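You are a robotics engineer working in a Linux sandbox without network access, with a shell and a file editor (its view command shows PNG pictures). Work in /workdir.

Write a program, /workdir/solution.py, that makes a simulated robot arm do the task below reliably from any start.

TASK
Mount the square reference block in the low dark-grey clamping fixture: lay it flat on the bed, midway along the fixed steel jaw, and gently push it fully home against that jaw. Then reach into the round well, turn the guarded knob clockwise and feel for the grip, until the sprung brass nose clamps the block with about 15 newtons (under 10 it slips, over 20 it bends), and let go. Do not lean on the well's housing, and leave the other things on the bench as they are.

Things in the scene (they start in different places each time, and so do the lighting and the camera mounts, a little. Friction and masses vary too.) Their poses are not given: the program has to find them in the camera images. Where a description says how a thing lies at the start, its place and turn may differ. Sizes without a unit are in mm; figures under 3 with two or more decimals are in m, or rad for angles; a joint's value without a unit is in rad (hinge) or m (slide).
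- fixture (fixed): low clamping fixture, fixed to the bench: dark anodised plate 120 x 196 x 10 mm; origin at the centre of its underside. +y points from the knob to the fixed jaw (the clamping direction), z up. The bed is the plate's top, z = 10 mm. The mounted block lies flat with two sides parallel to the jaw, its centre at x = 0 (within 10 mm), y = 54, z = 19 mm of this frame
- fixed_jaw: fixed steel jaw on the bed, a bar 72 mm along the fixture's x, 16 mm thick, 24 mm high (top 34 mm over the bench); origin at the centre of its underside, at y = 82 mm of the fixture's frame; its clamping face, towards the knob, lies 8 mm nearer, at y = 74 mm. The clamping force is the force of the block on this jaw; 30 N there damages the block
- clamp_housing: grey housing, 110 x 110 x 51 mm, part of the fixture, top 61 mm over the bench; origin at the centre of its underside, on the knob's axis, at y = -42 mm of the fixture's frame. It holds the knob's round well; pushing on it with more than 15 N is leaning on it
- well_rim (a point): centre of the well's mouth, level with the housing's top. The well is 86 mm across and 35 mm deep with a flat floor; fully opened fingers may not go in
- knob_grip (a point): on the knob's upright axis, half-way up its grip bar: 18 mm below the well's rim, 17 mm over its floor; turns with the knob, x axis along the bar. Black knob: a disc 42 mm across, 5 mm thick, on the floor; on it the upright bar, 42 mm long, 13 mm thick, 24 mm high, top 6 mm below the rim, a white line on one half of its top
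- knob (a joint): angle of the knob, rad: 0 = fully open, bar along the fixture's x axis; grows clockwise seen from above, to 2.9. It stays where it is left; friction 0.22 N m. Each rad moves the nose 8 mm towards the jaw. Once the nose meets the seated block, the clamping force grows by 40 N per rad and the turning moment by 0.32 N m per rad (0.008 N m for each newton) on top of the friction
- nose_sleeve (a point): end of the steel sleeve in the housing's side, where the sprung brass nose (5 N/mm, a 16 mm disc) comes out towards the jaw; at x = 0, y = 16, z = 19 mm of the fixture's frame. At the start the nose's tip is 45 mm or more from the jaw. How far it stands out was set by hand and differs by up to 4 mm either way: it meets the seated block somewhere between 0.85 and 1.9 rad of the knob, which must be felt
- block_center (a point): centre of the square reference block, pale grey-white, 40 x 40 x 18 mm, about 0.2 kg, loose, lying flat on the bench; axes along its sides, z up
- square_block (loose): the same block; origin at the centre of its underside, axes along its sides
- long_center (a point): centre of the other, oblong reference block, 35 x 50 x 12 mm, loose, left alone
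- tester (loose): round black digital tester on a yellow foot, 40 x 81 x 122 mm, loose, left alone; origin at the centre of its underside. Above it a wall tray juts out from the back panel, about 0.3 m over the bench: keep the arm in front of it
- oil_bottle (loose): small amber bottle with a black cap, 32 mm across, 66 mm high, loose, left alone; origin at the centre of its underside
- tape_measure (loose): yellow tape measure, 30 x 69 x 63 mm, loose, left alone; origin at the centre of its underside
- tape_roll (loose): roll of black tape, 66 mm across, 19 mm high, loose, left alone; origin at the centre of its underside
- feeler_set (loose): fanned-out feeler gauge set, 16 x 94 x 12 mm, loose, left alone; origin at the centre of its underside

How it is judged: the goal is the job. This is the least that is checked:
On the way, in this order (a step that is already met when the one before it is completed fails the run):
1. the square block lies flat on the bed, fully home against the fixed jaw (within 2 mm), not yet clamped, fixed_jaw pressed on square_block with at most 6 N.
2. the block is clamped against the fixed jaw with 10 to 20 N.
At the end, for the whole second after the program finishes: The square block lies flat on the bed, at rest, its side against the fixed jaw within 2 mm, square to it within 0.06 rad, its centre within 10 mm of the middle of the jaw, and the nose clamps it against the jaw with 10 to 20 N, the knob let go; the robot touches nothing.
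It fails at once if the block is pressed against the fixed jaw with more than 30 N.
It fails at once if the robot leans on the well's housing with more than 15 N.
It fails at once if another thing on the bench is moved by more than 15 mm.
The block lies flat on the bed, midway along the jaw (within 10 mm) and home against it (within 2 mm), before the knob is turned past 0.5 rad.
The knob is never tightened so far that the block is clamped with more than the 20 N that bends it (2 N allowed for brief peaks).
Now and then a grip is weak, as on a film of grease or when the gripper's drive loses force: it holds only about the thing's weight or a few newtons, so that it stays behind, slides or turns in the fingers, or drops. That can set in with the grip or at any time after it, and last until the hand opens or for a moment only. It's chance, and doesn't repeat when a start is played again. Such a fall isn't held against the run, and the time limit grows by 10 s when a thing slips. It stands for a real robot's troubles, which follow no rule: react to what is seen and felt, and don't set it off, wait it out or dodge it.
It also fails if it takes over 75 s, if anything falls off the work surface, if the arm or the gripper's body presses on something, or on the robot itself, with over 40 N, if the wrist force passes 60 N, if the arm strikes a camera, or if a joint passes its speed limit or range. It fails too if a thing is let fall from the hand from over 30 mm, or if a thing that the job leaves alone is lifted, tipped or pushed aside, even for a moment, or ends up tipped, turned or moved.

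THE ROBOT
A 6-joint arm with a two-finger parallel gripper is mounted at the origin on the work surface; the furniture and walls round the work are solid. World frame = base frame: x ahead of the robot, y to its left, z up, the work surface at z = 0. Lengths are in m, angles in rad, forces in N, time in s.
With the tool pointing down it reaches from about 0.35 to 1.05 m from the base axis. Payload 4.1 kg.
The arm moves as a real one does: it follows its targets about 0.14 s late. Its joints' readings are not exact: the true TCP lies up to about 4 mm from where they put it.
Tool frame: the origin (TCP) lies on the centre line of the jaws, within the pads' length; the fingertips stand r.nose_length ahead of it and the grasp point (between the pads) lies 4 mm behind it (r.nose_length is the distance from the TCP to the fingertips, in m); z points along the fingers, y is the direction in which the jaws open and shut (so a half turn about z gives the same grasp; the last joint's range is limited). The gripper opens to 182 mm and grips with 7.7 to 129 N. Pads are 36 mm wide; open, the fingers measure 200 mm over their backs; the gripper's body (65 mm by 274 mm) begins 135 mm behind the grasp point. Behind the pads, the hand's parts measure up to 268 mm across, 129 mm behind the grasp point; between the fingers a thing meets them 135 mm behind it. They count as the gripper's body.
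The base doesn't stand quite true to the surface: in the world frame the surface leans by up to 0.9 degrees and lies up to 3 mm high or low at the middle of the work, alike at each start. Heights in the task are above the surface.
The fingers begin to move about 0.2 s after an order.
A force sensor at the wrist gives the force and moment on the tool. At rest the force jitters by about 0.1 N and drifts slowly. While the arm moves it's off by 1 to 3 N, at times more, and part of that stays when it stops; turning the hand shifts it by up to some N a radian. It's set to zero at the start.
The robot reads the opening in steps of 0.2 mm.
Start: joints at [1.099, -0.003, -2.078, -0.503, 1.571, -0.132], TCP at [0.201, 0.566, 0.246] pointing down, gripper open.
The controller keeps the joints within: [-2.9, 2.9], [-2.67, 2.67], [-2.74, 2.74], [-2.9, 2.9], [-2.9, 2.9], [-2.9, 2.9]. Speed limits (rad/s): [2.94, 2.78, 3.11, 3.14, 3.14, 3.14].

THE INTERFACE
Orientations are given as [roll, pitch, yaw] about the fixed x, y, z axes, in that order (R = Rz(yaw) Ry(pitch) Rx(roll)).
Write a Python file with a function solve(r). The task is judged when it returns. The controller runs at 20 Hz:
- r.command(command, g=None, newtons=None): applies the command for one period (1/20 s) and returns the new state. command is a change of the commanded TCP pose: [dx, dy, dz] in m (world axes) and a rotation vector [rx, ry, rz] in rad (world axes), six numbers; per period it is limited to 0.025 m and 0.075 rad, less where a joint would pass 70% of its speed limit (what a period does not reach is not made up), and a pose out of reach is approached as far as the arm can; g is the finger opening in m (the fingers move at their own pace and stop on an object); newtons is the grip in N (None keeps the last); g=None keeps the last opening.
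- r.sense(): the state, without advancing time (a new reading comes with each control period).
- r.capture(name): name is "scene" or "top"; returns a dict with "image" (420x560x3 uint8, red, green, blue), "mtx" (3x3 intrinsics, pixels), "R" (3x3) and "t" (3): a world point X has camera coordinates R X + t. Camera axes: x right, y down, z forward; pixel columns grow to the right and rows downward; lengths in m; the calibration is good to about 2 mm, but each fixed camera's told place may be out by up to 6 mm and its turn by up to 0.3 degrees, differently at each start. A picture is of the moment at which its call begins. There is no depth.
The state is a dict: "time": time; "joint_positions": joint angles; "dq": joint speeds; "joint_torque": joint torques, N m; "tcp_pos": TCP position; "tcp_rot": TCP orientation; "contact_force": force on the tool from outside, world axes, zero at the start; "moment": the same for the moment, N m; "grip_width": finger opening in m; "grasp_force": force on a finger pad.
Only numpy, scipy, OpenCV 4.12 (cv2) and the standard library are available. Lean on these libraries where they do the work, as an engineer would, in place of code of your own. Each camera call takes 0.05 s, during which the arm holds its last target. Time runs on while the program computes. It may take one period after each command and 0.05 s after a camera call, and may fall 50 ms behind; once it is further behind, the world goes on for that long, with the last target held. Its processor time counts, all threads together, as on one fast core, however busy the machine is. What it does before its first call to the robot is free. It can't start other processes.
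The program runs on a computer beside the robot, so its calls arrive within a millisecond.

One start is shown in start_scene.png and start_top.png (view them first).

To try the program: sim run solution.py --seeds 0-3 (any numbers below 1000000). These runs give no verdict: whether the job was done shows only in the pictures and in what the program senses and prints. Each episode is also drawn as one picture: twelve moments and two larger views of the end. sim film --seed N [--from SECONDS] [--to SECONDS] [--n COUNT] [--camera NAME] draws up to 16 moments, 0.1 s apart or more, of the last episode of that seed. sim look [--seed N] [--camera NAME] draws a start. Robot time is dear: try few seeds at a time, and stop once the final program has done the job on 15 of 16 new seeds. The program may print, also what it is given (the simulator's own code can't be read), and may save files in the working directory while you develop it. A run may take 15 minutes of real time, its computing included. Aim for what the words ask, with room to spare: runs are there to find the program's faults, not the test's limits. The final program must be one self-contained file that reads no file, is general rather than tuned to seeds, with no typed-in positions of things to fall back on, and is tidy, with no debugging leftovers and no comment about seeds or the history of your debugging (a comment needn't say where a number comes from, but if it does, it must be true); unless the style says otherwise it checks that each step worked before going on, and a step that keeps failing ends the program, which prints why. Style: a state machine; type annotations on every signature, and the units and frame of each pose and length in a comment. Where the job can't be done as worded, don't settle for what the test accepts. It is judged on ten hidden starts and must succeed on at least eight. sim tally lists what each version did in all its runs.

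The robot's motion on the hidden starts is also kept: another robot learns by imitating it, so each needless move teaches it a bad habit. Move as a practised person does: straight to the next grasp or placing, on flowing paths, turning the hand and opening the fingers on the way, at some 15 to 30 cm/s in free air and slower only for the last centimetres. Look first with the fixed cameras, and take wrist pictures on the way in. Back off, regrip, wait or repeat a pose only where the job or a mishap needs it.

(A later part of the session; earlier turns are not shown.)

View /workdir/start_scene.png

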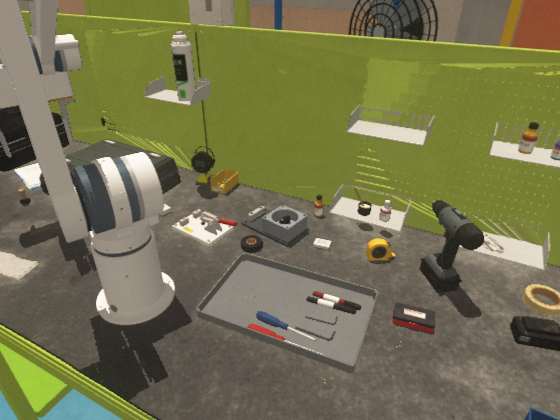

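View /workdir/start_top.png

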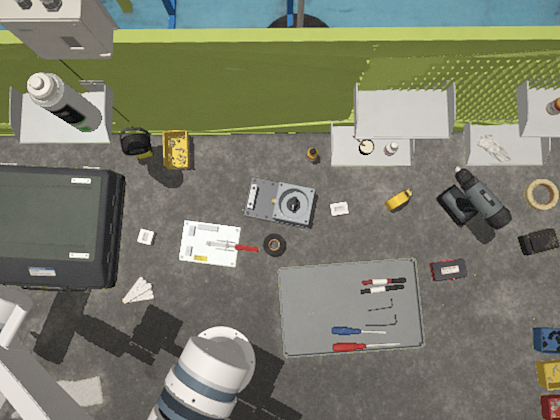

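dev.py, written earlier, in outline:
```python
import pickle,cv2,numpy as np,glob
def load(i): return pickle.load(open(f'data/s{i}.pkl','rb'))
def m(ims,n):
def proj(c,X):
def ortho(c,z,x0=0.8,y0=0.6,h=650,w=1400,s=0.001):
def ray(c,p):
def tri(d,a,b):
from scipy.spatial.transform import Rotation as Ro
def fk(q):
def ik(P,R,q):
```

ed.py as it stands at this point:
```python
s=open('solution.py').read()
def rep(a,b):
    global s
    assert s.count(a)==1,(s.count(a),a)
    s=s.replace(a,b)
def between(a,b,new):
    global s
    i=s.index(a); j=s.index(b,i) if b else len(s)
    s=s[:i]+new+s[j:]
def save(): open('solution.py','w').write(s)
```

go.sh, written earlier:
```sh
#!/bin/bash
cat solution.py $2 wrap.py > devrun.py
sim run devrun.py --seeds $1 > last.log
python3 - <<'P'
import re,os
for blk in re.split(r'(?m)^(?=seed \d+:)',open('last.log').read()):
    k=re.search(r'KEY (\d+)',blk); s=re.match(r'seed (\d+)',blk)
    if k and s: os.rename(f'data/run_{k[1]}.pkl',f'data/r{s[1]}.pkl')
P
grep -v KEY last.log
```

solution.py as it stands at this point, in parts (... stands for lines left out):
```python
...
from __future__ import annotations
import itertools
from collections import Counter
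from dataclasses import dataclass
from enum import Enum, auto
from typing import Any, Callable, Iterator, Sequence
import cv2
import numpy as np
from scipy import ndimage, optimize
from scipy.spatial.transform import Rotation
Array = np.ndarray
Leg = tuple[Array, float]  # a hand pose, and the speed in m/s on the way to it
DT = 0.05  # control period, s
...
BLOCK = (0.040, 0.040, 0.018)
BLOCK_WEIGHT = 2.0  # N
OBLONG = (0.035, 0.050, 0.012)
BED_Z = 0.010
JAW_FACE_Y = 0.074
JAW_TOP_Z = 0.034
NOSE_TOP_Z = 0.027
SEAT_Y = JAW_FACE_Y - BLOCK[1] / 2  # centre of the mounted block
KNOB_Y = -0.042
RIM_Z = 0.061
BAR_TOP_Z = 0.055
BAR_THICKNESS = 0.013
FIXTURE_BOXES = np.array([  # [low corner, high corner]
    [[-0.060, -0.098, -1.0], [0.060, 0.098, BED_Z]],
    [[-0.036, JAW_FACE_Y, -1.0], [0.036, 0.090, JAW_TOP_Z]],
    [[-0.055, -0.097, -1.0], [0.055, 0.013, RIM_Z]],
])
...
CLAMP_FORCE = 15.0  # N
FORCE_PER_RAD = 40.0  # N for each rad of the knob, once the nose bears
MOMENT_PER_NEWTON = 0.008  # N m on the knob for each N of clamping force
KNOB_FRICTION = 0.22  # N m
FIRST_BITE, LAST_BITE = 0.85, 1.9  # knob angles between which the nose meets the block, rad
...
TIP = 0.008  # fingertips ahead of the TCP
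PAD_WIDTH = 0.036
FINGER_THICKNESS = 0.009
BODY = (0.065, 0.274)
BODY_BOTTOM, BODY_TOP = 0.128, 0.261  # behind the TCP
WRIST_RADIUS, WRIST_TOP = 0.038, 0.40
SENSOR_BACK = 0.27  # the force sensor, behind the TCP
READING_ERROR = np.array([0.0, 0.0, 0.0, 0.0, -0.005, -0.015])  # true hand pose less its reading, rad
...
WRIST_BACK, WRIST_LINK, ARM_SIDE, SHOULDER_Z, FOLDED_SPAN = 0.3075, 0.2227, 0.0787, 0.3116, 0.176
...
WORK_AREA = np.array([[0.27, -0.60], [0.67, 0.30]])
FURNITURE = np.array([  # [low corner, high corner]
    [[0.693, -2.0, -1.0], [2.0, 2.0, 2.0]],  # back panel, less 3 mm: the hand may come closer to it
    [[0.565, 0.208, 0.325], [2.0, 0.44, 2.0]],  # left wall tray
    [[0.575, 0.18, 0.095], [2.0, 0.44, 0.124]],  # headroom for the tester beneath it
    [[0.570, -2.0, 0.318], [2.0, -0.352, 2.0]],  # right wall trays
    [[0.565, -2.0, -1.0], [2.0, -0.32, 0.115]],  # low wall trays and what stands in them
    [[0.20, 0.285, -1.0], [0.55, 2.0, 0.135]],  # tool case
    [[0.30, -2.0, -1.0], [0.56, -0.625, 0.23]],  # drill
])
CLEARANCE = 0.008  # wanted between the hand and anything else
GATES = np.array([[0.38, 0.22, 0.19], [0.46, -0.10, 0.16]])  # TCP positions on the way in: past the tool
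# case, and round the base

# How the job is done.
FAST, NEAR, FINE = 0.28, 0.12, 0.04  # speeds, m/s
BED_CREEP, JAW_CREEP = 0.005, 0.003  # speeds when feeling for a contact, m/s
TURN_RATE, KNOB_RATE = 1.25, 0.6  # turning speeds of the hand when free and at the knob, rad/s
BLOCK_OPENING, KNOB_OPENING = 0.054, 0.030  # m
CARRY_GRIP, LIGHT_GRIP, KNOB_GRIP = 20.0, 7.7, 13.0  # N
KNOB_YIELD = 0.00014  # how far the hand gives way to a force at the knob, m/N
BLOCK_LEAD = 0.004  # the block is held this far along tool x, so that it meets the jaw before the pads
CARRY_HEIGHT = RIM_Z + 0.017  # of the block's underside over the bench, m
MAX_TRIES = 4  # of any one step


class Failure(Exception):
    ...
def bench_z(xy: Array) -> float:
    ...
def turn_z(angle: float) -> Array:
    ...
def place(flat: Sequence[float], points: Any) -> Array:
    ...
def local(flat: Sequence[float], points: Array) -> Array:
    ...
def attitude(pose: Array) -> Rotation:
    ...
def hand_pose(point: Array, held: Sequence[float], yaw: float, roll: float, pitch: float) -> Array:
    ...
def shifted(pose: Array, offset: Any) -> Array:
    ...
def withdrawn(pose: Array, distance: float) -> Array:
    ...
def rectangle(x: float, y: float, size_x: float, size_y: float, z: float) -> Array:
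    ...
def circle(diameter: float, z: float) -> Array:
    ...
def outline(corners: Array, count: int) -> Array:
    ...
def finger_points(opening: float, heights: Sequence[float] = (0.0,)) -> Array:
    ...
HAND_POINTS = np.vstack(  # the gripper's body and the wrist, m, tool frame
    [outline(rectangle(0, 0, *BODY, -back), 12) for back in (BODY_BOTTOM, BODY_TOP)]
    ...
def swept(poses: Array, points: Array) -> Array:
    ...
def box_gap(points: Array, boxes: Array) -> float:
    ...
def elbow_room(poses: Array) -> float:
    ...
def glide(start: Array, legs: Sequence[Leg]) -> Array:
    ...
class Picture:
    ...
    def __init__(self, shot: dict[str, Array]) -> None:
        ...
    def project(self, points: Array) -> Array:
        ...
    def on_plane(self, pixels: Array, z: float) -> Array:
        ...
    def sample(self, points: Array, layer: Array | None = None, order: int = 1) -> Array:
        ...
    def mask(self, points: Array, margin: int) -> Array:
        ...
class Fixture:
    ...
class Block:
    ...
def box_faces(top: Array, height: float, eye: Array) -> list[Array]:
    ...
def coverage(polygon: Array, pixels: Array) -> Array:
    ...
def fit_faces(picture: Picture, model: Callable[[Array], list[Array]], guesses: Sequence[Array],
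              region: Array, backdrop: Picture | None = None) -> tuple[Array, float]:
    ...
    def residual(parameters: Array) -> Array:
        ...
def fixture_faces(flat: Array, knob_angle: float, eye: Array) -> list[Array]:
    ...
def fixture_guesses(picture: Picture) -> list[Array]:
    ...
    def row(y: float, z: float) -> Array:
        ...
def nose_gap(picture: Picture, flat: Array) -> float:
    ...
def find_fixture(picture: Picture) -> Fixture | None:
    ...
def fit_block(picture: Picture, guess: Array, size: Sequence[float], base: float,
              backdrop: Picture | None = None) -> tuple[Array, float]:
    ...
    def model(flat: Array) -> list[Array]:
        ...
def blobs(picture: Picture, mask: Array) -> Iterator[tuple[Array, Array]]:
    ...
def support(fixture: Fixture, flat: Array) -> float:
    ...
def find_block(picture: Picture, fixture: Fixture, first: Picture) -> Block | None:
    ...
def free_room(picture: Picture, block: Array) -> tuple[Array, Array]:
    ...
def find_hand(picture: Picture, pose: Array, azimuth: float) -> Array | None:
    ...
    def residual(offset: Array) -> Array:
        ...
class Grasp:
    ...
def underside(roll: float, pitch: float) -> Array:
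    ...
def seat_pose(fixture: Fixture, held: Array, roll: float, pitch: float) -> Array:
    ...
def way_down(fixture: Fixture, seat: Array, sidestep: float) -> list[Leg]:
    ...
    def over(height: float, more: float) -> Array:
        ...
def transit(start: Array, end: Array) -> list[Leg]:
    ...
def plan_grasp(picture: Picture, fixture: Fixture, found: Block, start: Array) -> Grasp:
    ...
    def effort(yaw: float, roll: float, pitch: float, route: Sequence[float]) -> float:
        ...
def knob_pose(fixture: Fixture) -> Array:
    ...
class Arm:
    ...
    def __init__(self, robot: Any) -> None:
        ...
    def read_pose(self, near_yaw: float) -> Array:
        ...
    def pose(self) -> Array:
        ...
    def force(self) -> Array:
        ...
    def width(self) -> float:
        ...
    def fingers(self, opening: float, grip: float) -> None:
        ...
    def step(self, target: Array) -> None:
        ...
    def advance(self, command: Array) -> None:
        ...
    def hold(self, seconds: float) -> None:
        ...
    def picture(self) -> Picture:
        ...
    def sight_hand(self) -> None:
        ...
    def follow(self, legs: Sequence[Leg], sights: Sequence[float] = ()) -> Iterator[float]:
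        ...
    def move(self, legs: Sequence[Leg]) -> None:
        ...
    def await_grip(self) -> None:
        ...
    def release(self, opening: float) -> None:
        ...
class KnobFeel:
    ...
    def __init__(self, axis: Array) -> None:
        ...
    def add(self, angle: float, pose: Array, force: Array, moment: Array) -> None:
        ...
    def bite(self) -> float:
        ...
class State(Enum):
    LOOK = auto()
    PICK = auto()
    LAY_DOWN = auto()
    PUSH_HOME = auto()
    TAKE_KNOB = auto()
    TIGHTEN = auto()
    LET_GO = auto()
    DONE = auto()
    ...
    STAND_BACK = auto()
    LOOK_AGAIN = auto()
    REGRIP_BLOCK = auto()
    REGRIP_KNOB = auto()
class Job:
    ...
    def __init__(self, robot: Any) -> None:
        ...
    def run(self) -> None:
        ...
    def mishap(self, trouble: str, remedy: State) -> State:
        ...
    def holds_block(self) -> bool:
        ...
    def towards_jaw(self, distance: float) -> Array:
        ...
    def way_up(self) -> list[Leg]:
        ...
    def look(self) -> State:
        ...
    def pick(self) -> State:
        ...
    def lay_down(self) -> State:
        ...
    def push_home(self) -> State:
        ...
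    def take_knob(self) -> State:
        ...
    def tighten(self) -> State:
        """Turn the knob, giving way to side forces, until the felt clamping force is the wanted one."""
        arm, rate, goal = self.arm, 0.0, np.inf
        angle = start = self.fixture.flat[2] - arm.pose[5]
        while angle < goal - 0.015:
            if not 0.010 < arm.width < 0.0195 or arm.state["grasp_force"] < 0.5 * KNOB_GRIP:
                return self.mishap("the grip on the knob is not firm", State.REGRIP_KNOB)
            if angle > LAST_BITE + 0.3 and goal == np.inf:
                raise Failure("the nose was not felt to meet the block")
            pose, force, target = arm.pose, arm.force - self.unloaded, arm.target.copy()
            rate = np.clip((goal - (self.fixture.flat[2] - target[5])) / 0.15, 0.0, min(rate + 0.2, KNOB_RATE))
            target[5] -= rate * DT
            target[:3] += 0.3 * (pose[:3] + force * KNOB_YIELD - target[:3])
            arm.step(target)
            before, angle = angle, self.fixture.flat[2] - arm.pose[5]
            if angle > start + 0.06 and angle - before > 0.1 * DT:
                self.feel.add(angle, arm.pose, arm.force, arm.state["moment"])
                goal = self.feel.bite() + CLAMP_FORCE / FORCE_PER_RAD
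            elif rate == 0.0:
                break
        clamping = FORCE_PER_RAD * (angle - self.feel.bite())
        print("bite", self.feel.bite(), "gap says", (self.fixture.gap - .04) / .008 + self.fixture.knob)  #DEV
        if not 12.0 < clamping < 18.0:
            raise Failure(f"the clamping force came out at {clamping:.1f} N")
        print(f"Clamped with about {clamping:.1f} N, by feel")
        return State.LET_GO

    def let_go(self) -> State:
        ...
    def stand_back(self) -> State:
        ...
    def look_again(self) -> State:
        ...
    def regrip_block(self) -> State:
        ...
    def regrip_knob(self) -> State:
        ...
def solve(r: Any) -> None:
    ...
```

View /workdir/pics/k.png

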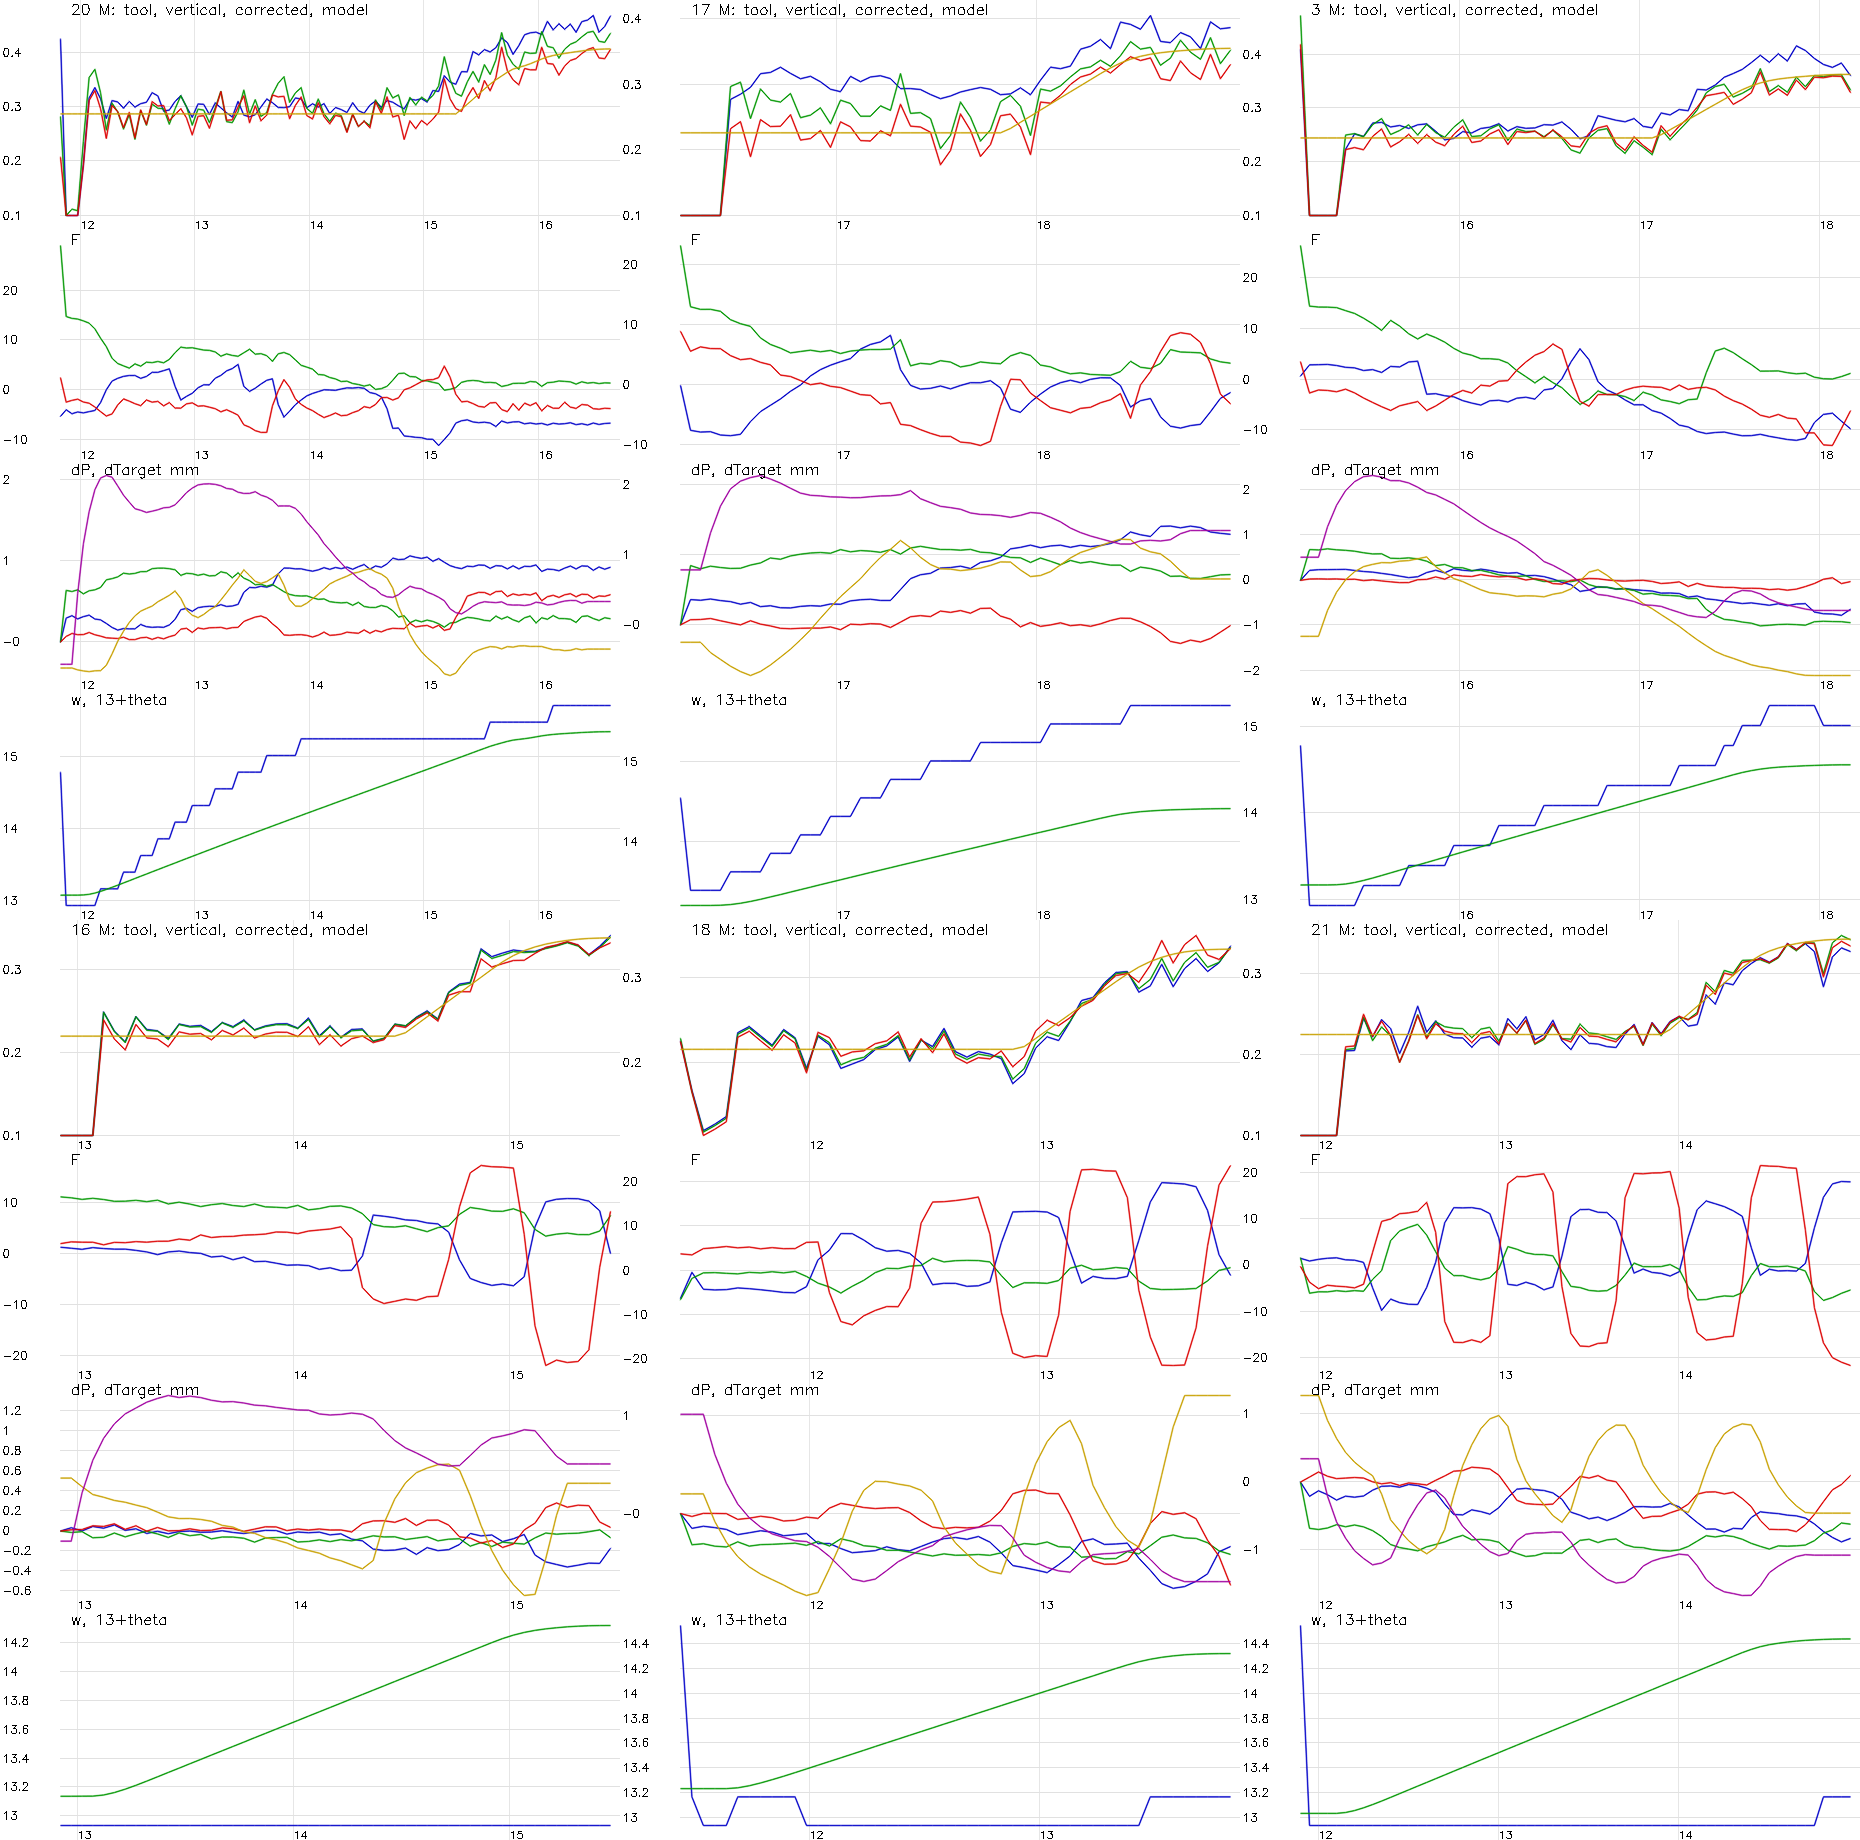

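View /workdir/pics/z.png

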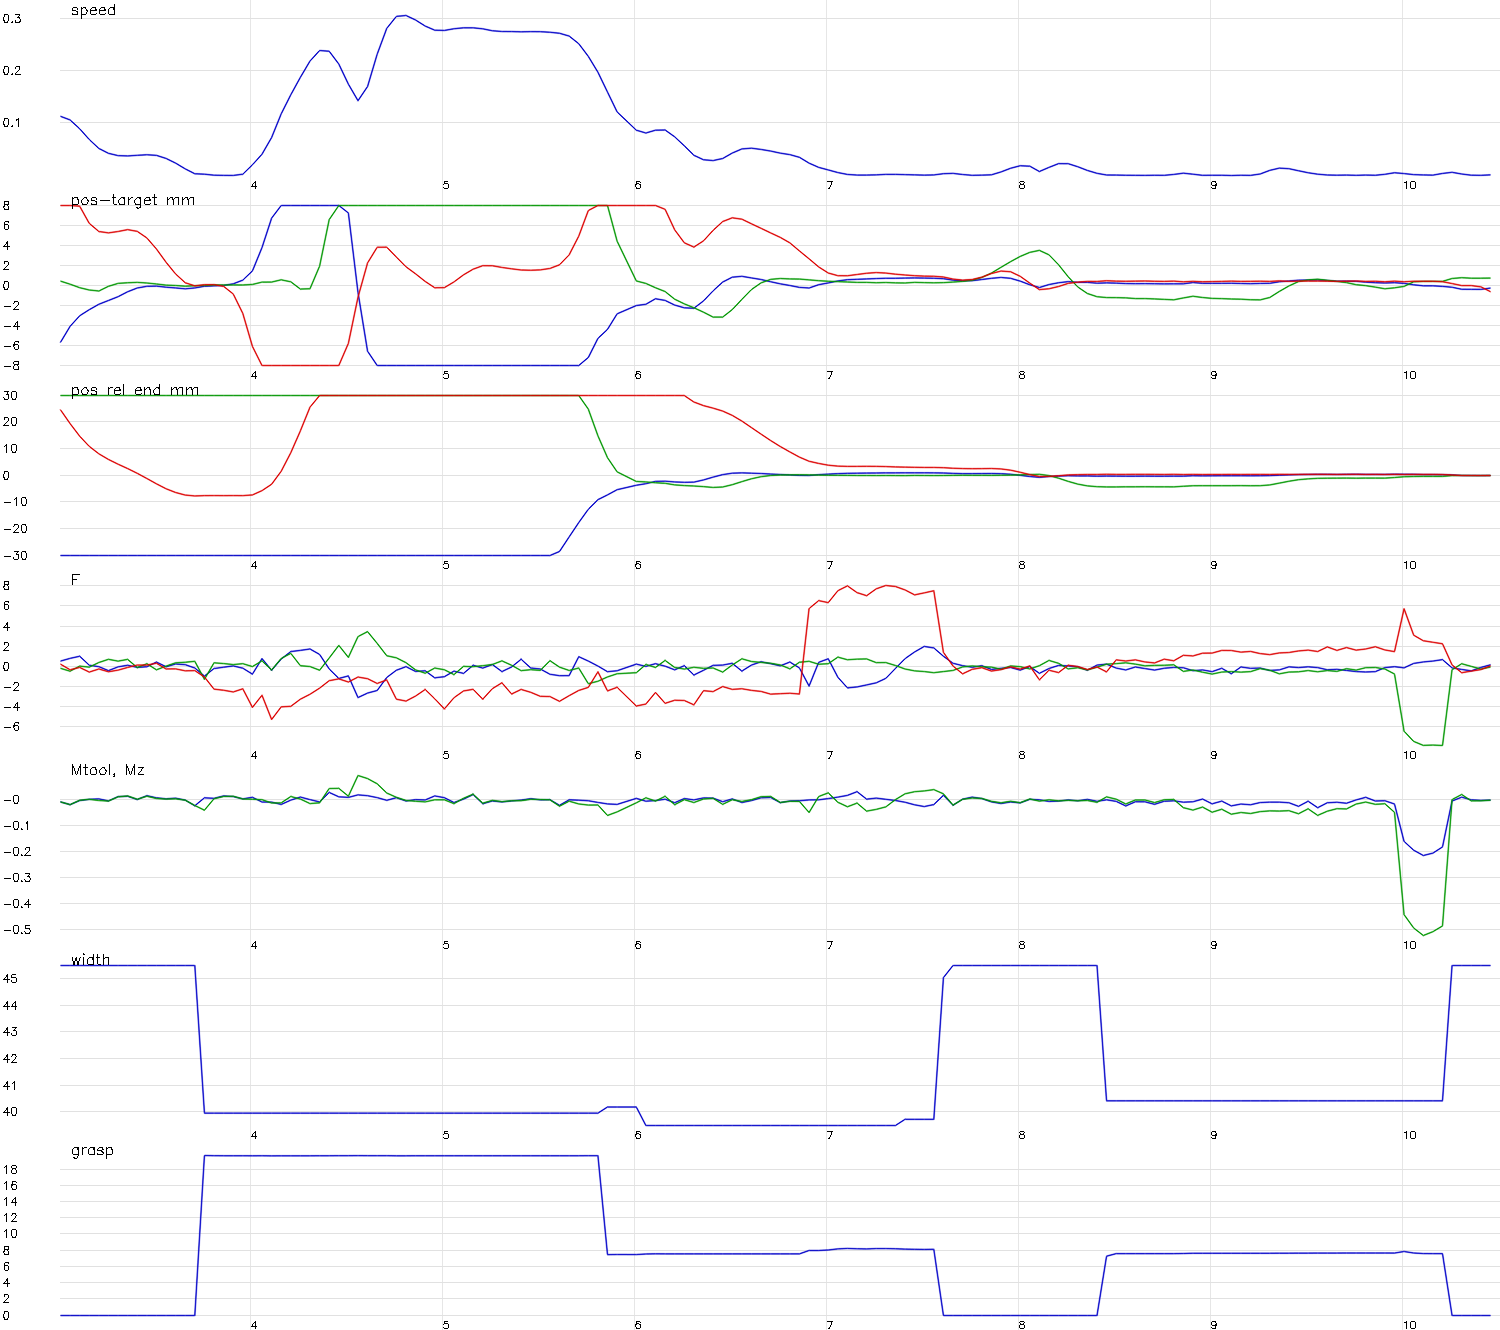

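```bash
cd /workdir; export OMP_NUM_THREADS=1; cat > est.py <<'E'
from dev import *
import sys, solution as S
def get(seed):
    log,pics=pickle.load(open(f'data/r{seed}.pkl','rb'))
    fx=S.find_fixture(S.Picture(pics[0]['top']))
    I=[i for i,s in enumerate(log) if s['grip_width']<.024 and s['grasp_force']>1 and s['tcp_pos'][2]>.04]
    L=[log[i] for i in I]; pre=log[I[0]-5:I[0]-1]; post=log[I[-1]+2:I[-1]+6]
    g=lambda k,L=L:np.array([s[k] for s in L]); t=g('time'); P=g('tcp_pos'); R=Ro.from_euler('xyz',g('tcp_rot')); z=R.apply([0,0,1]); x=R.apply([1,0,0])
    th=fx.flat[2]-np.unwrap(np.arctan2(x[:,1],x[:,0]))+.015; F=g('contact_force'); M=g('moment')
    arm=P-.27*z-P.mean(0); 
    mv=lambda F,M,a:M[:,2]+np.cross(a,F)[:,2]
    mov=(np.gradient(th,t)>.1)&(th>th[0]+.06)
    return dict(seed=seed,lean=np.arccos(-z[0,2]),th=th[mov],F=F[mov],v=mv(F,M,arm)[mov],tool=-(z*M).sum(1)[mov],w=g('grip_width')[mov],end=th.max(),gap=(fx.gap-.04)/.008+fx.knob,
        pre=mv(g('contact_force',pre),g('moment',pre),arm[0]).mean(),post=mv(g('contact_force',post),g('moment',post),arm[-1]).mean(),F0=g('contact_force',pre).mean(0),F1=g('contact_force',post).mean(0))
def knee(d,key,pa,win=9):
    th=d['th']; best=[]
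    for k in np.arange(.7,2.2,.005):
        w=np.exp(-np.maximum(th.max()-.3-th,0)/win)
        A=np.vstack([np.c_[np.ones(len(th)),d['F'][:,:2]]*w[:,None],np.diag([.3,pa,pa])]); y=np.r_[(d[key]-.22-.32*np.maximum(th-k,0))*w,0,0,0]
        best.append((np.linalg.lstsq(A,y,rcond=None)[1][0],k))
    return min(best)[1]
if __name__=='__main__':
    out=[]
    for s in sys.argv[1:]:
        d=get(s); print(s,'lean %.2f gap %.2f end %.2f |'%(d['lean'],d['gap'],d['end']),*['%.2f'%knee(d,*a) for a in (('v',10),('v',40),('v',40,.5),('tool',40),('tool',40,.5))],'| pre %.3f post %.3f'%(d['pre'],d['post']),d['F0'].round(1),d['F1'].round(1))
        plot([(f"{s} lean {d['lean']:.2f}: tool, vertical vs 10*theta",np.c_[d['tool'],d['v']]),('F',d['F'])],d['th']*10,H=200,W=600,fn='pics/t.png'); out.append(cv2.imread('pics/t.png'))
    cv2.imwrite('pics/z.png',m(out,3))
E
python3 est.py 20 17 3 8 12 15 22 16 18; python3 - <<'E'
from dev import *
log,_=pickle.load(open('data/exp2.pkl','rb'))
for a,b in((27,31),(15,21)):
  F=np.array([s['contact_force'] for s in log if a<s['time']<b]); print(F.std(0),[np.corrcoef(F[:-k,1],F[k:,1])[0,1].round(2) for k in(1,2,4,8)], [F[i:i+10,1].mean().round(2) for i in range(0,len(F),10)])
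E
```

View /workdir/pics/z.png

```text
20 lean 0.26 gap 1.72 end 2.34 | 1.98 1.96 2.00 1.84 1.84 | pre 0.015 post 0.037 [ 0.6 -0.  -0. ] [-0.1 -0.4 -0.3]
17 lean 0.28 gap 1.07 end 1.42 | 1.06 1.08 1.06 1.10 1.08 | pre 0.006 post 0.022 [ 0.2 -0.1 -0.1] [ 0.1 -0.2  0.1]
3 lean 0.20 gap 1.18 end 1.56 | 1.19 1.19 1.18 1.15 1.16 | pre 0.019 post 0.008 [-0.1 -0.5 -0.4] [ 0.2 -0.3  0.2]
8 lean 0.19 gap 1.09 end 1.55 | 1.17 1.13 1.10 1.01 1.03 | pre -0.033 post -0.057 [ 0.1  0.4 -0.2] [ 0.6  1.2 -0.1]
12 lean 0.18 gap 1.44 end 1.89 | 1.52 1.50 1.53 1.45 1.49 | pre 0.006 post -0.012 [-0.2  0.2 -0.1] [-0.   0.2  0.2]
15 lean 0.15 gap 1.80 end 2.23 | 1.86 1.86 1.87 1.86 1.90 | pre 0.009 post 0.004 [ 0.1 -0.4 -0. ] [-0.  -0.2  0.2]
22 lean 0.10 gap 1.69 end 2.05 | 1.69 1.70 1.68 1.68 1.67 | pre 0.014 post 0.003 [-0.4 -0.   0. ] [-0.1  0.1 -0.4]
16 lean 0.00 gap 0.93 end 1.32 | 0.96 0.97 0.96 0.96 0.96 | pre -0.012 post -0.013 [-0.4  0.  -0.3] [-0.2  0.3  0. ]
18 lean 0.01 gap 0.96 end 1.33 | 0.96 0.97 0.96 0.97 0.96 | pre -0.012 post -0.022 [ 0.4 -0.2 -0.1] [ 0.7 -0.5  0.5]
[0.3063 0.2934 0.2526] [np.float64(0.28), np.float64(-0.03), np.float64(-0.06), np.float64(-0.16)] [np.float64(-0.32), np.float64(-0.41), np.float64(-0.1), np.float64(-0.22), np.float64(-0.05), np.float64(-0.24), np.float64(-0.14), np.float64(-0.01)]
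[0.1749 0.1882 0.1904] [np.float64(0.29), np.float64(0.08), np.float64(0.05), np.float64(0.12)] [np.float64(-0.04), np.float64(-0.03), np.float64(-0.04), np.float64(0.07), np.float64(0.01), np.float64(0.19), np.float64(0.1), np.float64(0.09), np.float64(-0.19), np.float64(-0.11), np.float64(0.09), np.float64(0.01)]
```

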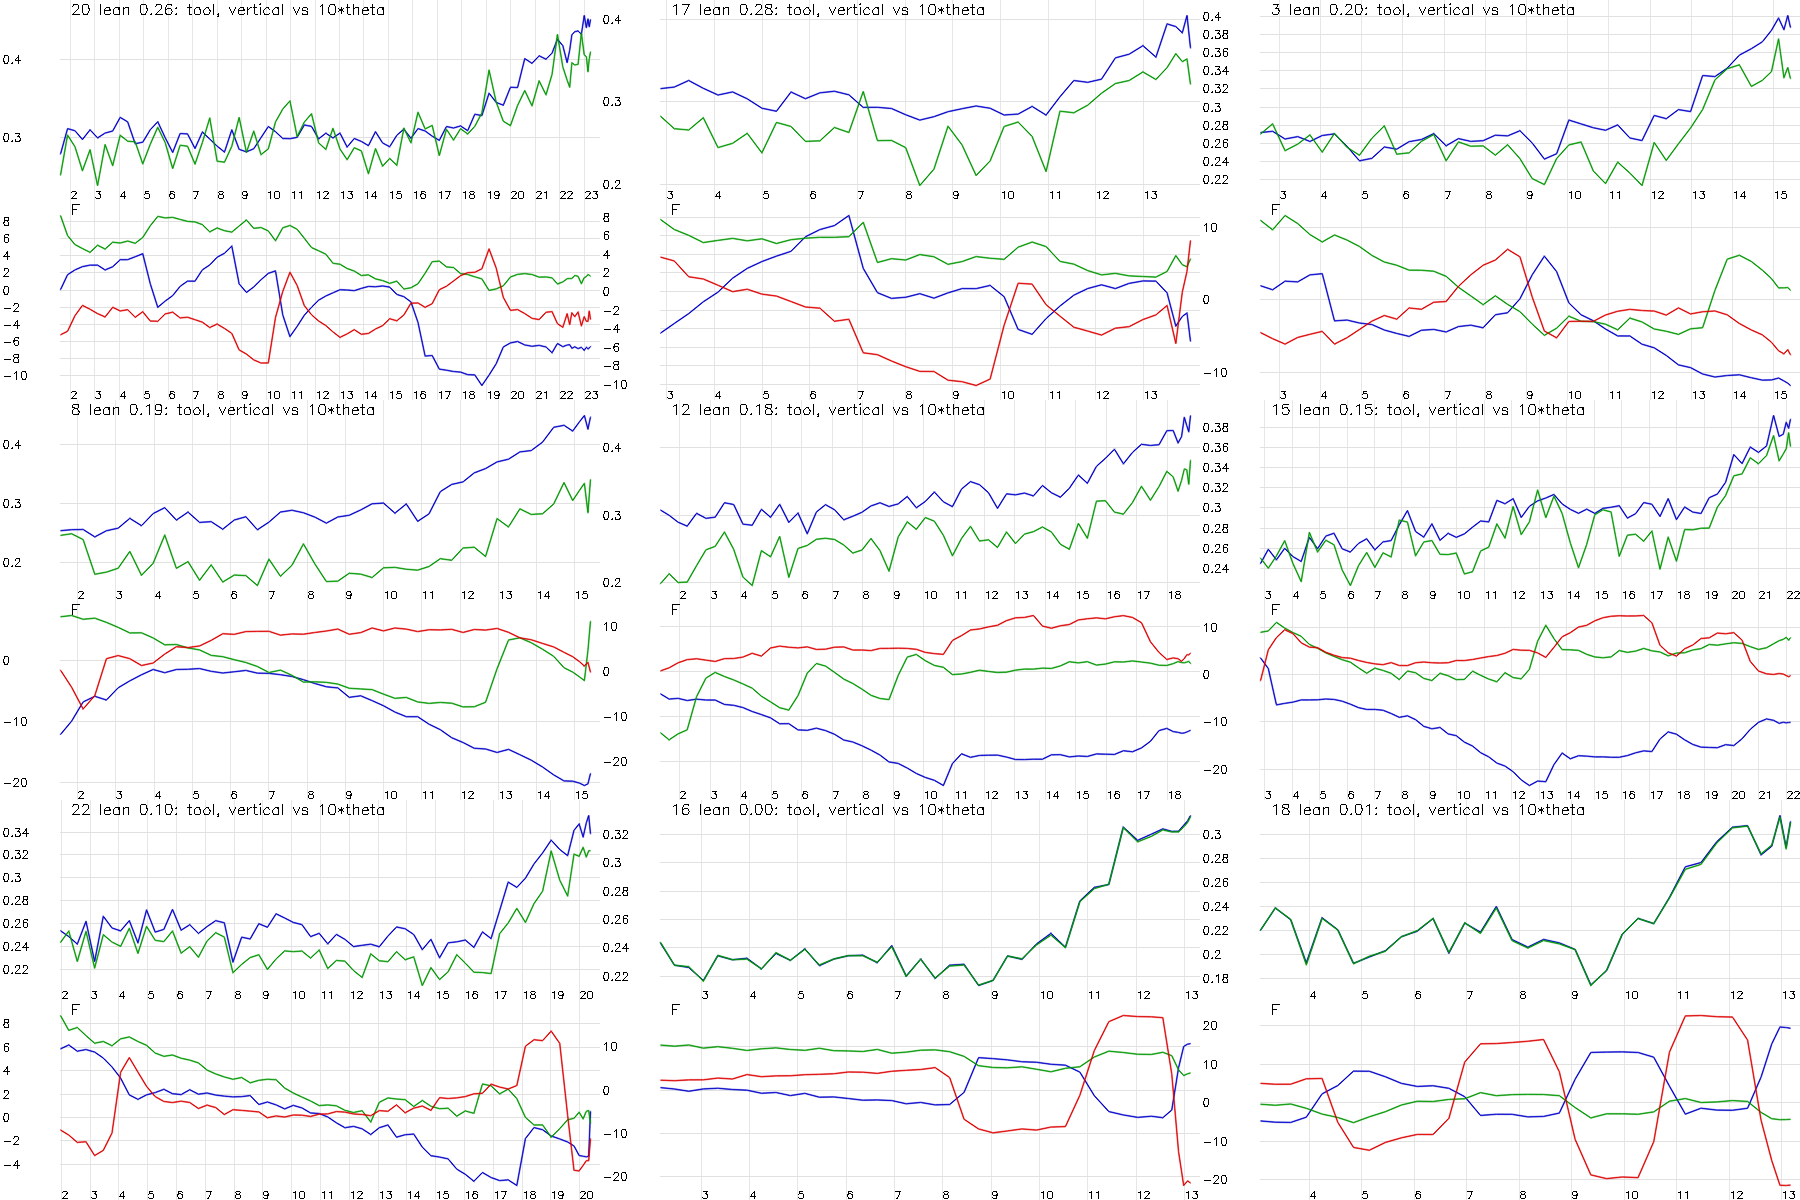

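```bash
cd /workdir; export OMP_NUM_THREADS=1 OPENBLAS_NUM_THREADS=1; python3 - <<'E'
from ed import *
rep("target[:3] += 0.3 * (pose[:3] + force * KNOB_YIELD - target[:3])","target[:2] += 0.3 * (pose[:2] + force[:2] * KNOB_YIELD - target[:2])")
rep("KNOB_YIELD = 0.00014","KNOB_YIELD = 0.0001")
rep("KNOB_GRIP = 20.0, 7.7, 13.0","KNOB_GRIP = 20.0, 7.7, 16.0")
save()
E
cat > t2.py <<'E'
LEAN=0.27
_kp=knob_pose
def knob_pose(fixture,*a):
    up=_kp(fixture,*a); middle = place(fixture.flat, [0, KNOB_Y, BAR_TOP_Z - .0065])
    p=hand_pose(middle, [0, 0, TIP - .0065], np.pi / 2, LEAN, 0.0); p[5]=up[5]; return p
_lg=Job.let_go
def lg(self):
    a=self.arm; yaw=a.pose[5]; end=self.fixture.flat[2]-yaw; _lg(self); a.hold(.3)
    up=hand_pose(place(self.fixture.flat,[0,KNOB_Y,BAR_TOP_Z-.0065]),[0,0,TIP-.0065],yaw-.06,0,0)
    a.move([(withdrawn(up,.03),.1),(up,.05)]); a.hold(.5); m0=[]
    for _ in range(8): a.hold(.05); m0.append(a.state['moment'][2])
    a.fingers(0,7.7); a.await_grip(); D=[]
    for i in range(75):
        t=a.target.copy(); t[5]+=.25*DT; a.step(t); D.append([self.fixture.flat[2]-a.pose[5],np.mean(m0)-a.state['moment'][2],a.width,*a.force[:2]])
        if i==20: a.fingers(0,11)
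    D=np.array(D); k=D[:,0]<end-.17
    best=min((np.linalg.lstsq(np.vstack([np.c_[np.ones(k.sum()),D[k,3:]],[0,40,0],[0,0,40]]),np.r_[D[k,1]+.32*np.maximum(D[k,0]-b,0),0,0],rcond=None)[1][0],b) for b in np.arange(end-.8,end,.005))
    print('TRUTH end',round(end,3),'true knee',round(best[1],3)); print(np.c_[D[:36:2,0],D[:36:2,1],D[:36:2,2]*1000].T.round(3)); print('flat',D[-12:,1].mean())
    return State.DONE
Job.let_go=lg
E
./go.sh 11,14,2 t2.py | grep -v -e drawn -e '^    [A-Z_]* [0-9.]*$' -e printed -e sight -e 'pick err'; sed -i 's/    L=\[log\[i\] for i in I\]/    I=[i for k,i in enumerate(I) if i-I[0]==k]; L=[log[i] for i in I]/' est.py; python3 est.py 11 14 2
```

View /workdir/pics/z.png

```text
seed 11: ran (25.31 s, 0.31 s of it while the program computed)
  peaks (forces smoothed over 0.04 s; joint_speed as a share of its limit): {'wrist_N': 31.77, 'joint_speed': 0.53}
    Fixture(flat=array([ 0.484 , -0.0691, -0.2768]), knob=0.049351515908936605, gap=0.05292419658099872) Block(flat=array([0.3919, 0.1886, 1.1054]), base=0.0) 2.6761535061206065 0.0 0.0
    bed at [-1.1337 -2.2654  0.1678  0.1617  0.2335  1.4668] [-2.3424  0.4396  6.8576] 0.039963
    jaw at 1.5820827433088154 [-0.7178 -6.7213  7.5444] 0.039963
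    knob [ 0.4721 -0.1095  0.0485 -0.     -0.27   -0.3262] [ 0.9827  1.2274  0.3349  5.2504 -3.2755 -0.8671] [-5.1553 -1.5957  3.6255] 0.013629
    bite 1.735000000000001 gap says 1.6648760885337766
    Clamped with about 14.6 N, by feel
    TRUTH end 2.099 true knee 1.704
    [[ 2.16   2.15   2.129  2.104  2.079  2.055  2.029  2.004  1.98   1.955  1.93   1.905  1.88   1.855  1.83   1.805  1.78   1.755]
     [-0.234 -0.191 -0.166 -0.143  0.088  0.099  0.15   0.157  0.162  0.188  0.187  0.208  0.222  0.228  0.244  0.242  0.253  0.263]
     [15.246 15.015 14.322 13.629 12.936 12.936 12.936 12.936 12.936 12.936 12.936 12.936 12.936 12.936 12.936 12.936 12.936 12.936]]
    flat 0.27859736667644247
seed 14: ran (26.92 s, 0.17 s of it while the program computed)
  peaks (forces smoothed over 0.04 s; joint_speed as a share of its limit): {'wrist_N': 39.23, 'joint_speed': 0.49}
    Fixture(flat=array([ 0.4769, -0.2075,  0.2251]), knob=0.09547910095453671, gap=0.05049253409872159) Block(flat=array([0.5286, 0.0561, 2.566 ]), base=0.0) 0.9952057096358291 0.0 0.0
    bed at [ 1.0858 -2.9293  0.7338 -0.3808  0.049   0.7612] [-1.2212  0.2467  3.7265] 0.039963
    jaw at 1.8147789241726633 [ 1.0055 -7.209   8.4379] 0.039963
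    knob [ 0.4859 -0.2484  0.0478 -0.     -0.27    0.1296] [ 1.1719  0.2642  0.9733  1.2757 -2.8603 -0.4051] [-33.4001  18.5184   7.8334] 0.013167
    bite 1.6250000000000009 gap says 1.4070458632947358
    Clamped with about 14.5 N, by feel
    TRUTH end 1.987 true knee 1.492
    [[ 2.044  2.036  2.016  1.991  1.966  1.942  1.916  1.891  1.866  1.841  1.816  1.791  1.766  1.741  1.716  1.691  1.666  1.641]
     [-0.215 -0.197 -0.206 -0.158 -0.081  0.093  0.113  0.087  0.089  0.116  0.116  0.154  0.126  0.141  0.148  0.156  0.16   0.166]
     [15.246 15.015 14.322 13.629 12.936 12.936 12.936 12.936 12.936 12.936 12.936 12.936 12.936 12.936 12.936 12.936 12.936 12.936]]
    flat 0.21590545475676537
seed 2: ran (25.22 s, 0.38 s of it while the program computed)
  peaks (forces smoothed over 0.04 s; joint_speed as a share of its limit): {'wrist_N': 24.58, 'joint_speed': 0.5}
    Fixture(flat=array([ 0.5432, -0.0905, -0.2426]), knob=0.14587191147831036, gap=0.05033582895899296) Block(flat=array([ 0.4443, -0.2452,  2.9249]), base=0.0) 1.3541432408715415 0.08 0.0
    bed at [ 0.4362 -3.417  -0.3653 -0.6716 -2.0247 -0.0111] [-0.963   0.6295  4.4531] 0.040656
    jaw at -1.250055679165914 [ 1.5991 -7.103   5.2049] 0.040656
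    knob [ 0.5327 -0.1313  0.0482 -0.     -0.27   -0.3885] [ 1.6087 -0.8644  1.591   2.8648 -5.3941 -2.992 ] [-1.1591  6.6935  0.7318] 0.013629
    bite 1.5450000000000008 gap says 1.4378505313524301
    Clamped with about 14.5 N, by feel
    TRUTH end 1.908 true knee 1.468
    [[ 1.969  1.959  1.938  1.913  1.888  1.864  1.838  1.813  1.788  1.763  1.738  1.713  1.688  1.662  1.636  1.611  1.586  1.561]
     [-0.266 -0.206 -0.152 -0.143 -0.123  0.047  0.121  0.108  0.127  0.122  0.137  0.14   0.13   0.161  0.167  0.172  0.178  0.182]
     [15.708 15.477 14.784 14.091 13.167 12.936 12.936 12.936 12.936 12.936 12.936 12.936 12.936 12.936 12.936 12.936 12.936 12.936]]
    flat 0.21073565798602142
3 run
11 lean 0.27 gap 1.66 end 2.09 | 1.73 1.74 1.73 1.80 1.81 | pre -0.008 post -0.010 [-0.   0.1  0.2] [-0.2  0.2  0.1]
14 lean 0.27 gap 1.41 end 1.99 | 1.63 1.60 1.59 1.47 1.48 | pre -0.019 post -0.009 [ 0.2  0.  -0.3] [-0.2  0.2 -0.4]
2 lean 0.27 gap 1.44 end 1.90 | 1.53 1.52 1.53 1.40 1.43 | pre 0.023 post -0.002 [ 0.1 -0.5 -0.2] [-0.3  0.1 -0.3]
```

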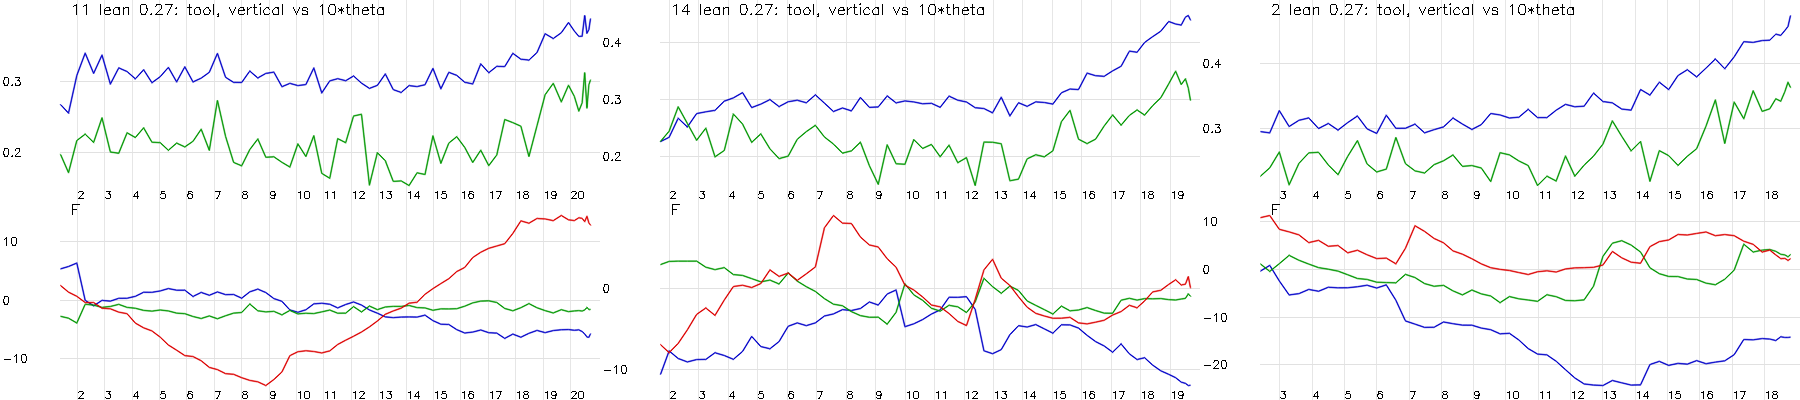

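```bash
cd /workdir; export OMP_NUM_THREADS=1; cat > est2.py <<'E'
from est import *
import os
B=np.arange(.7,2.1,.005)
def ll(d,key,sw,sd,l,gain,sa=.0012,n=None):
    th=d['th'][:n]; F=d['F'][:n,:2]
    K=sw**2*np.eye(len(th))+sd**2*np.exp(-.5*((th[:,None]-th)/l)**2)+sa**2*F@F.T+.05**2
    r=d[key][:n,None]-.22-gain*.32*np.maximum(th[:,None]-B,0)
    return (r*np.linalg.solve(K,r)).sum(0)
truth={'11':1.72,'14':1.51,'2':1.49}
for s in sys.argv[1:]:
    d=get(s); a=d['lean']; o=[]
    for l,k in ((.6,.08),(.4,.08),(.8,.15)):
        v=ll(d,'v',np.hypot(.009,.075*a),np.hypot(.005,k*a),l,1); t=ll(d,'tool',.01,np.hypot(.005,k*a),l,1)
        c=v+t; p=np.exp(-.5*(c-c.min())); mu=p@B/p.sum()
        o+=['%.2f %.2f -> %.2f(%.3f) |'%(B[v.argmin()],B[t.argmin()],B[c.argmin()],np.sqrt(p@(B-mu)**2/p.sum()))]
    print(s,'lean %.2f gap+.04 %.2f truth %s |'%(a,d['gap']+.04,truth.get(s,'    ')),*o)
E
python3 est2.py 11 14 2 20 17 3 8 12 15 22 16 18 19 21 4 6; python3 - <<'E'
from dev import *
log,_=pickle.load(open('data/r17.pkl','rb'))
for s in log:
    if 3.6<s['time']<4.45: print('%.2f'%s['time'],s['tcp_pos'],s['contact_force'].round(1),round(s['grasp_force'],1),s['grip_width'])
E
```

```text
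11 lean 0.27 gap+.04 1.70 truth 1.72 | 1.71 1.65 -> 1.71(0.040) | 1.71 1.71 -> 1.71(0.045) | 1.70 1.64 -> 1.65(0.036) |
14 lean 0.27 gap+.04 1.45 truth 1.51 | 1.43 1.48 -> 1.46(0.028) | 1.43 1.46 -> 1.46(0.033) | 1.39 1.46 -> 1.43(0.029) |
2 lean 0.27 gap+.04 1.48 truth 1.49 | 1.53 1.39 -> 1.44(0.045) | 1.53 1.39 -> 1.45(0.049) | 1.52 1.39 -> 1.40(0.046) |
20 lean 0.26 gap+.04 1.76 truth      | 1.82 1.79 -> 1.80(0.024) | 2.00 1.82 -> 1.82(0.028) | 1.77 1.79 -> 1.78(0.025) |
17 lean 0.28 gap+.04 1.11 truth      | 0.98 1.06 -> 1.05(0.026) | 0.98 1.09 -> 1.08(0.028) | 0.97 1.05 -> 1.05(0.028) |
3 lean 0.20 gap+.04 1.22 truth      | 1.18 1.19 -> 1.18(0.018) | 1.18 1.19 -> 1.18(0.019) | 1.17 1.19 -> 1.18(0.019) |
8 lean 0.19 gap+.04 1.13 truth      | 1.13 1.09 -> 1.09(0.015) | 1.13 1.09 -> 1.09(0.015) | 1.11 1.09 -> 1.09(0.015) |
12 lean 0.18 gap+.04 1.48 truth      | 1.49 1.46 -> 1.47(0.017) | 1.48 1.45 -> 1.46(0.018) | 1.48 1.45 -> 1.47(0.018) |
15 lean 0.15 gap+.04 1.84 truth      | 1.84 1.88 -> 1.87(0.017) | 1.82 1.88 -> 1.87(0.021) | 1.82 1.88 -> 1.87(0.018) |
22 lean 0.10 gap+.04 1.73 truth      | 1.67 1.64 -> 1.65(0.013) | 1.67 1.64 -> 1.66(0.015) | 1.66 1.63 -> 1.64(0.014) |
16 lean 0.00 gap+.04 0.97 truth      | 0.95 0.95 -> 0.95(0.012) | 0.95 0.95 -> 0.95(0.014) | 0.95 0.95 -> 0.95(0.011) |
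18 lean 0.01 gap+.04 1.00 truth      | 0.95 0.95 -> 0.95(0.009) | 0.94 0.94 -> 0.94(0.010) | 0.95 0.95 -> 0.95(0.009) |
19 lean 0.01 gap+.04 1.22 truth      | 1.23 1.24 -> 1.23(0.013) | 1.23 1.24 -> 1.23(0.017) | 1.23 1.24 -> 1.23(0.012) |
21 lean 0.01 gap+.04 1.08 truth      | 1.08 1.08 -> 1.08(0.011) | 1.08 1.08 -> 1.08(0.012) | 1.08 1.08 -> 1.08(0.010) |
4 lean 0.00 gap+.04 0.90 truth      | 0.91 0.92 -> 0.91(0.011) | 0.91 0.91 -> 0.91(0.012) | 0.92 0.92 -> 0.92(0.010) |
6 lean 0.01 gap+.04 1.12 truth      | 1.07 1.07 -> 1.07(0.011) | 1.06 1.06 -> 1.06(0.012) | 1.07 1.07 -> 1.07(0.010) |
3.61 [0.4821 0.0945 0.0212] [ 0.2  0.4 -0. ] 0.0 0.054054
3.66 [0.4816 0.0943 0.0192] [ 0.3  0.8 -0.2] 0.0 0.054054
3.71 [0.4813 0.0942 0.0177] [ 0.3  0.3 -0.5] 0.0 0.054054
3.76 [0.4813 0.0941 0.017 ] [ 0.3 -0.  -0.5] 0.0 0.054054
3.81 [0.4816 0.0941 0.017 ] [ 0.8 -2.3  1.6] 0.3 0.04851
3.86 [0.4821 0.0942 0.0173] [ 0.1  1.1 -0.7] 20.1 0.040425
3.91 [0.4821 0.0942 0.0173] [ 0.1 -0.1 -1.9] 19.7 0.040425
3.96 [0.4821 0.0942 0.0173] [ 0.4  0.1 -1.7] 19.7 0.040425
4.01 [0.4821 0.0942 0.0173] [-0.8  0.5  3. ] 20.0 0.040425
4.06 [0.4821 0.0942 0.0173] [-0.1  0.5  4.3] 20.2 0.040425
4.11 [0.4824 0.0942 0.0177] [-0.9  0.3  0.8] 20.0 0.040194
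4.16 [0.483  0.0943 0.0194] [0.2 0.4 0.9] 20.0 0.039963
4.21 [0.4826 0.0942 0.0215] [-0.3  0.5 -1.9] 20.0 0.039732
4.26 [0.4826 0.0942 0.0257] [-0.4  0.3 -3.3] 19.9 0.039501
4.31 [0.4833 0.0942 0.0324] [ 0.6  0.5 -1.6] 0.0 0.026565000000000002
4.36 [0.4839 0.0943 0.0409] [ 0.8  0.6 -0.5] 0.0 0.00924
4.41 [0.4847 0.0944 0.0503] [0.6 0.4 1.9] 0.0 0.003234
```

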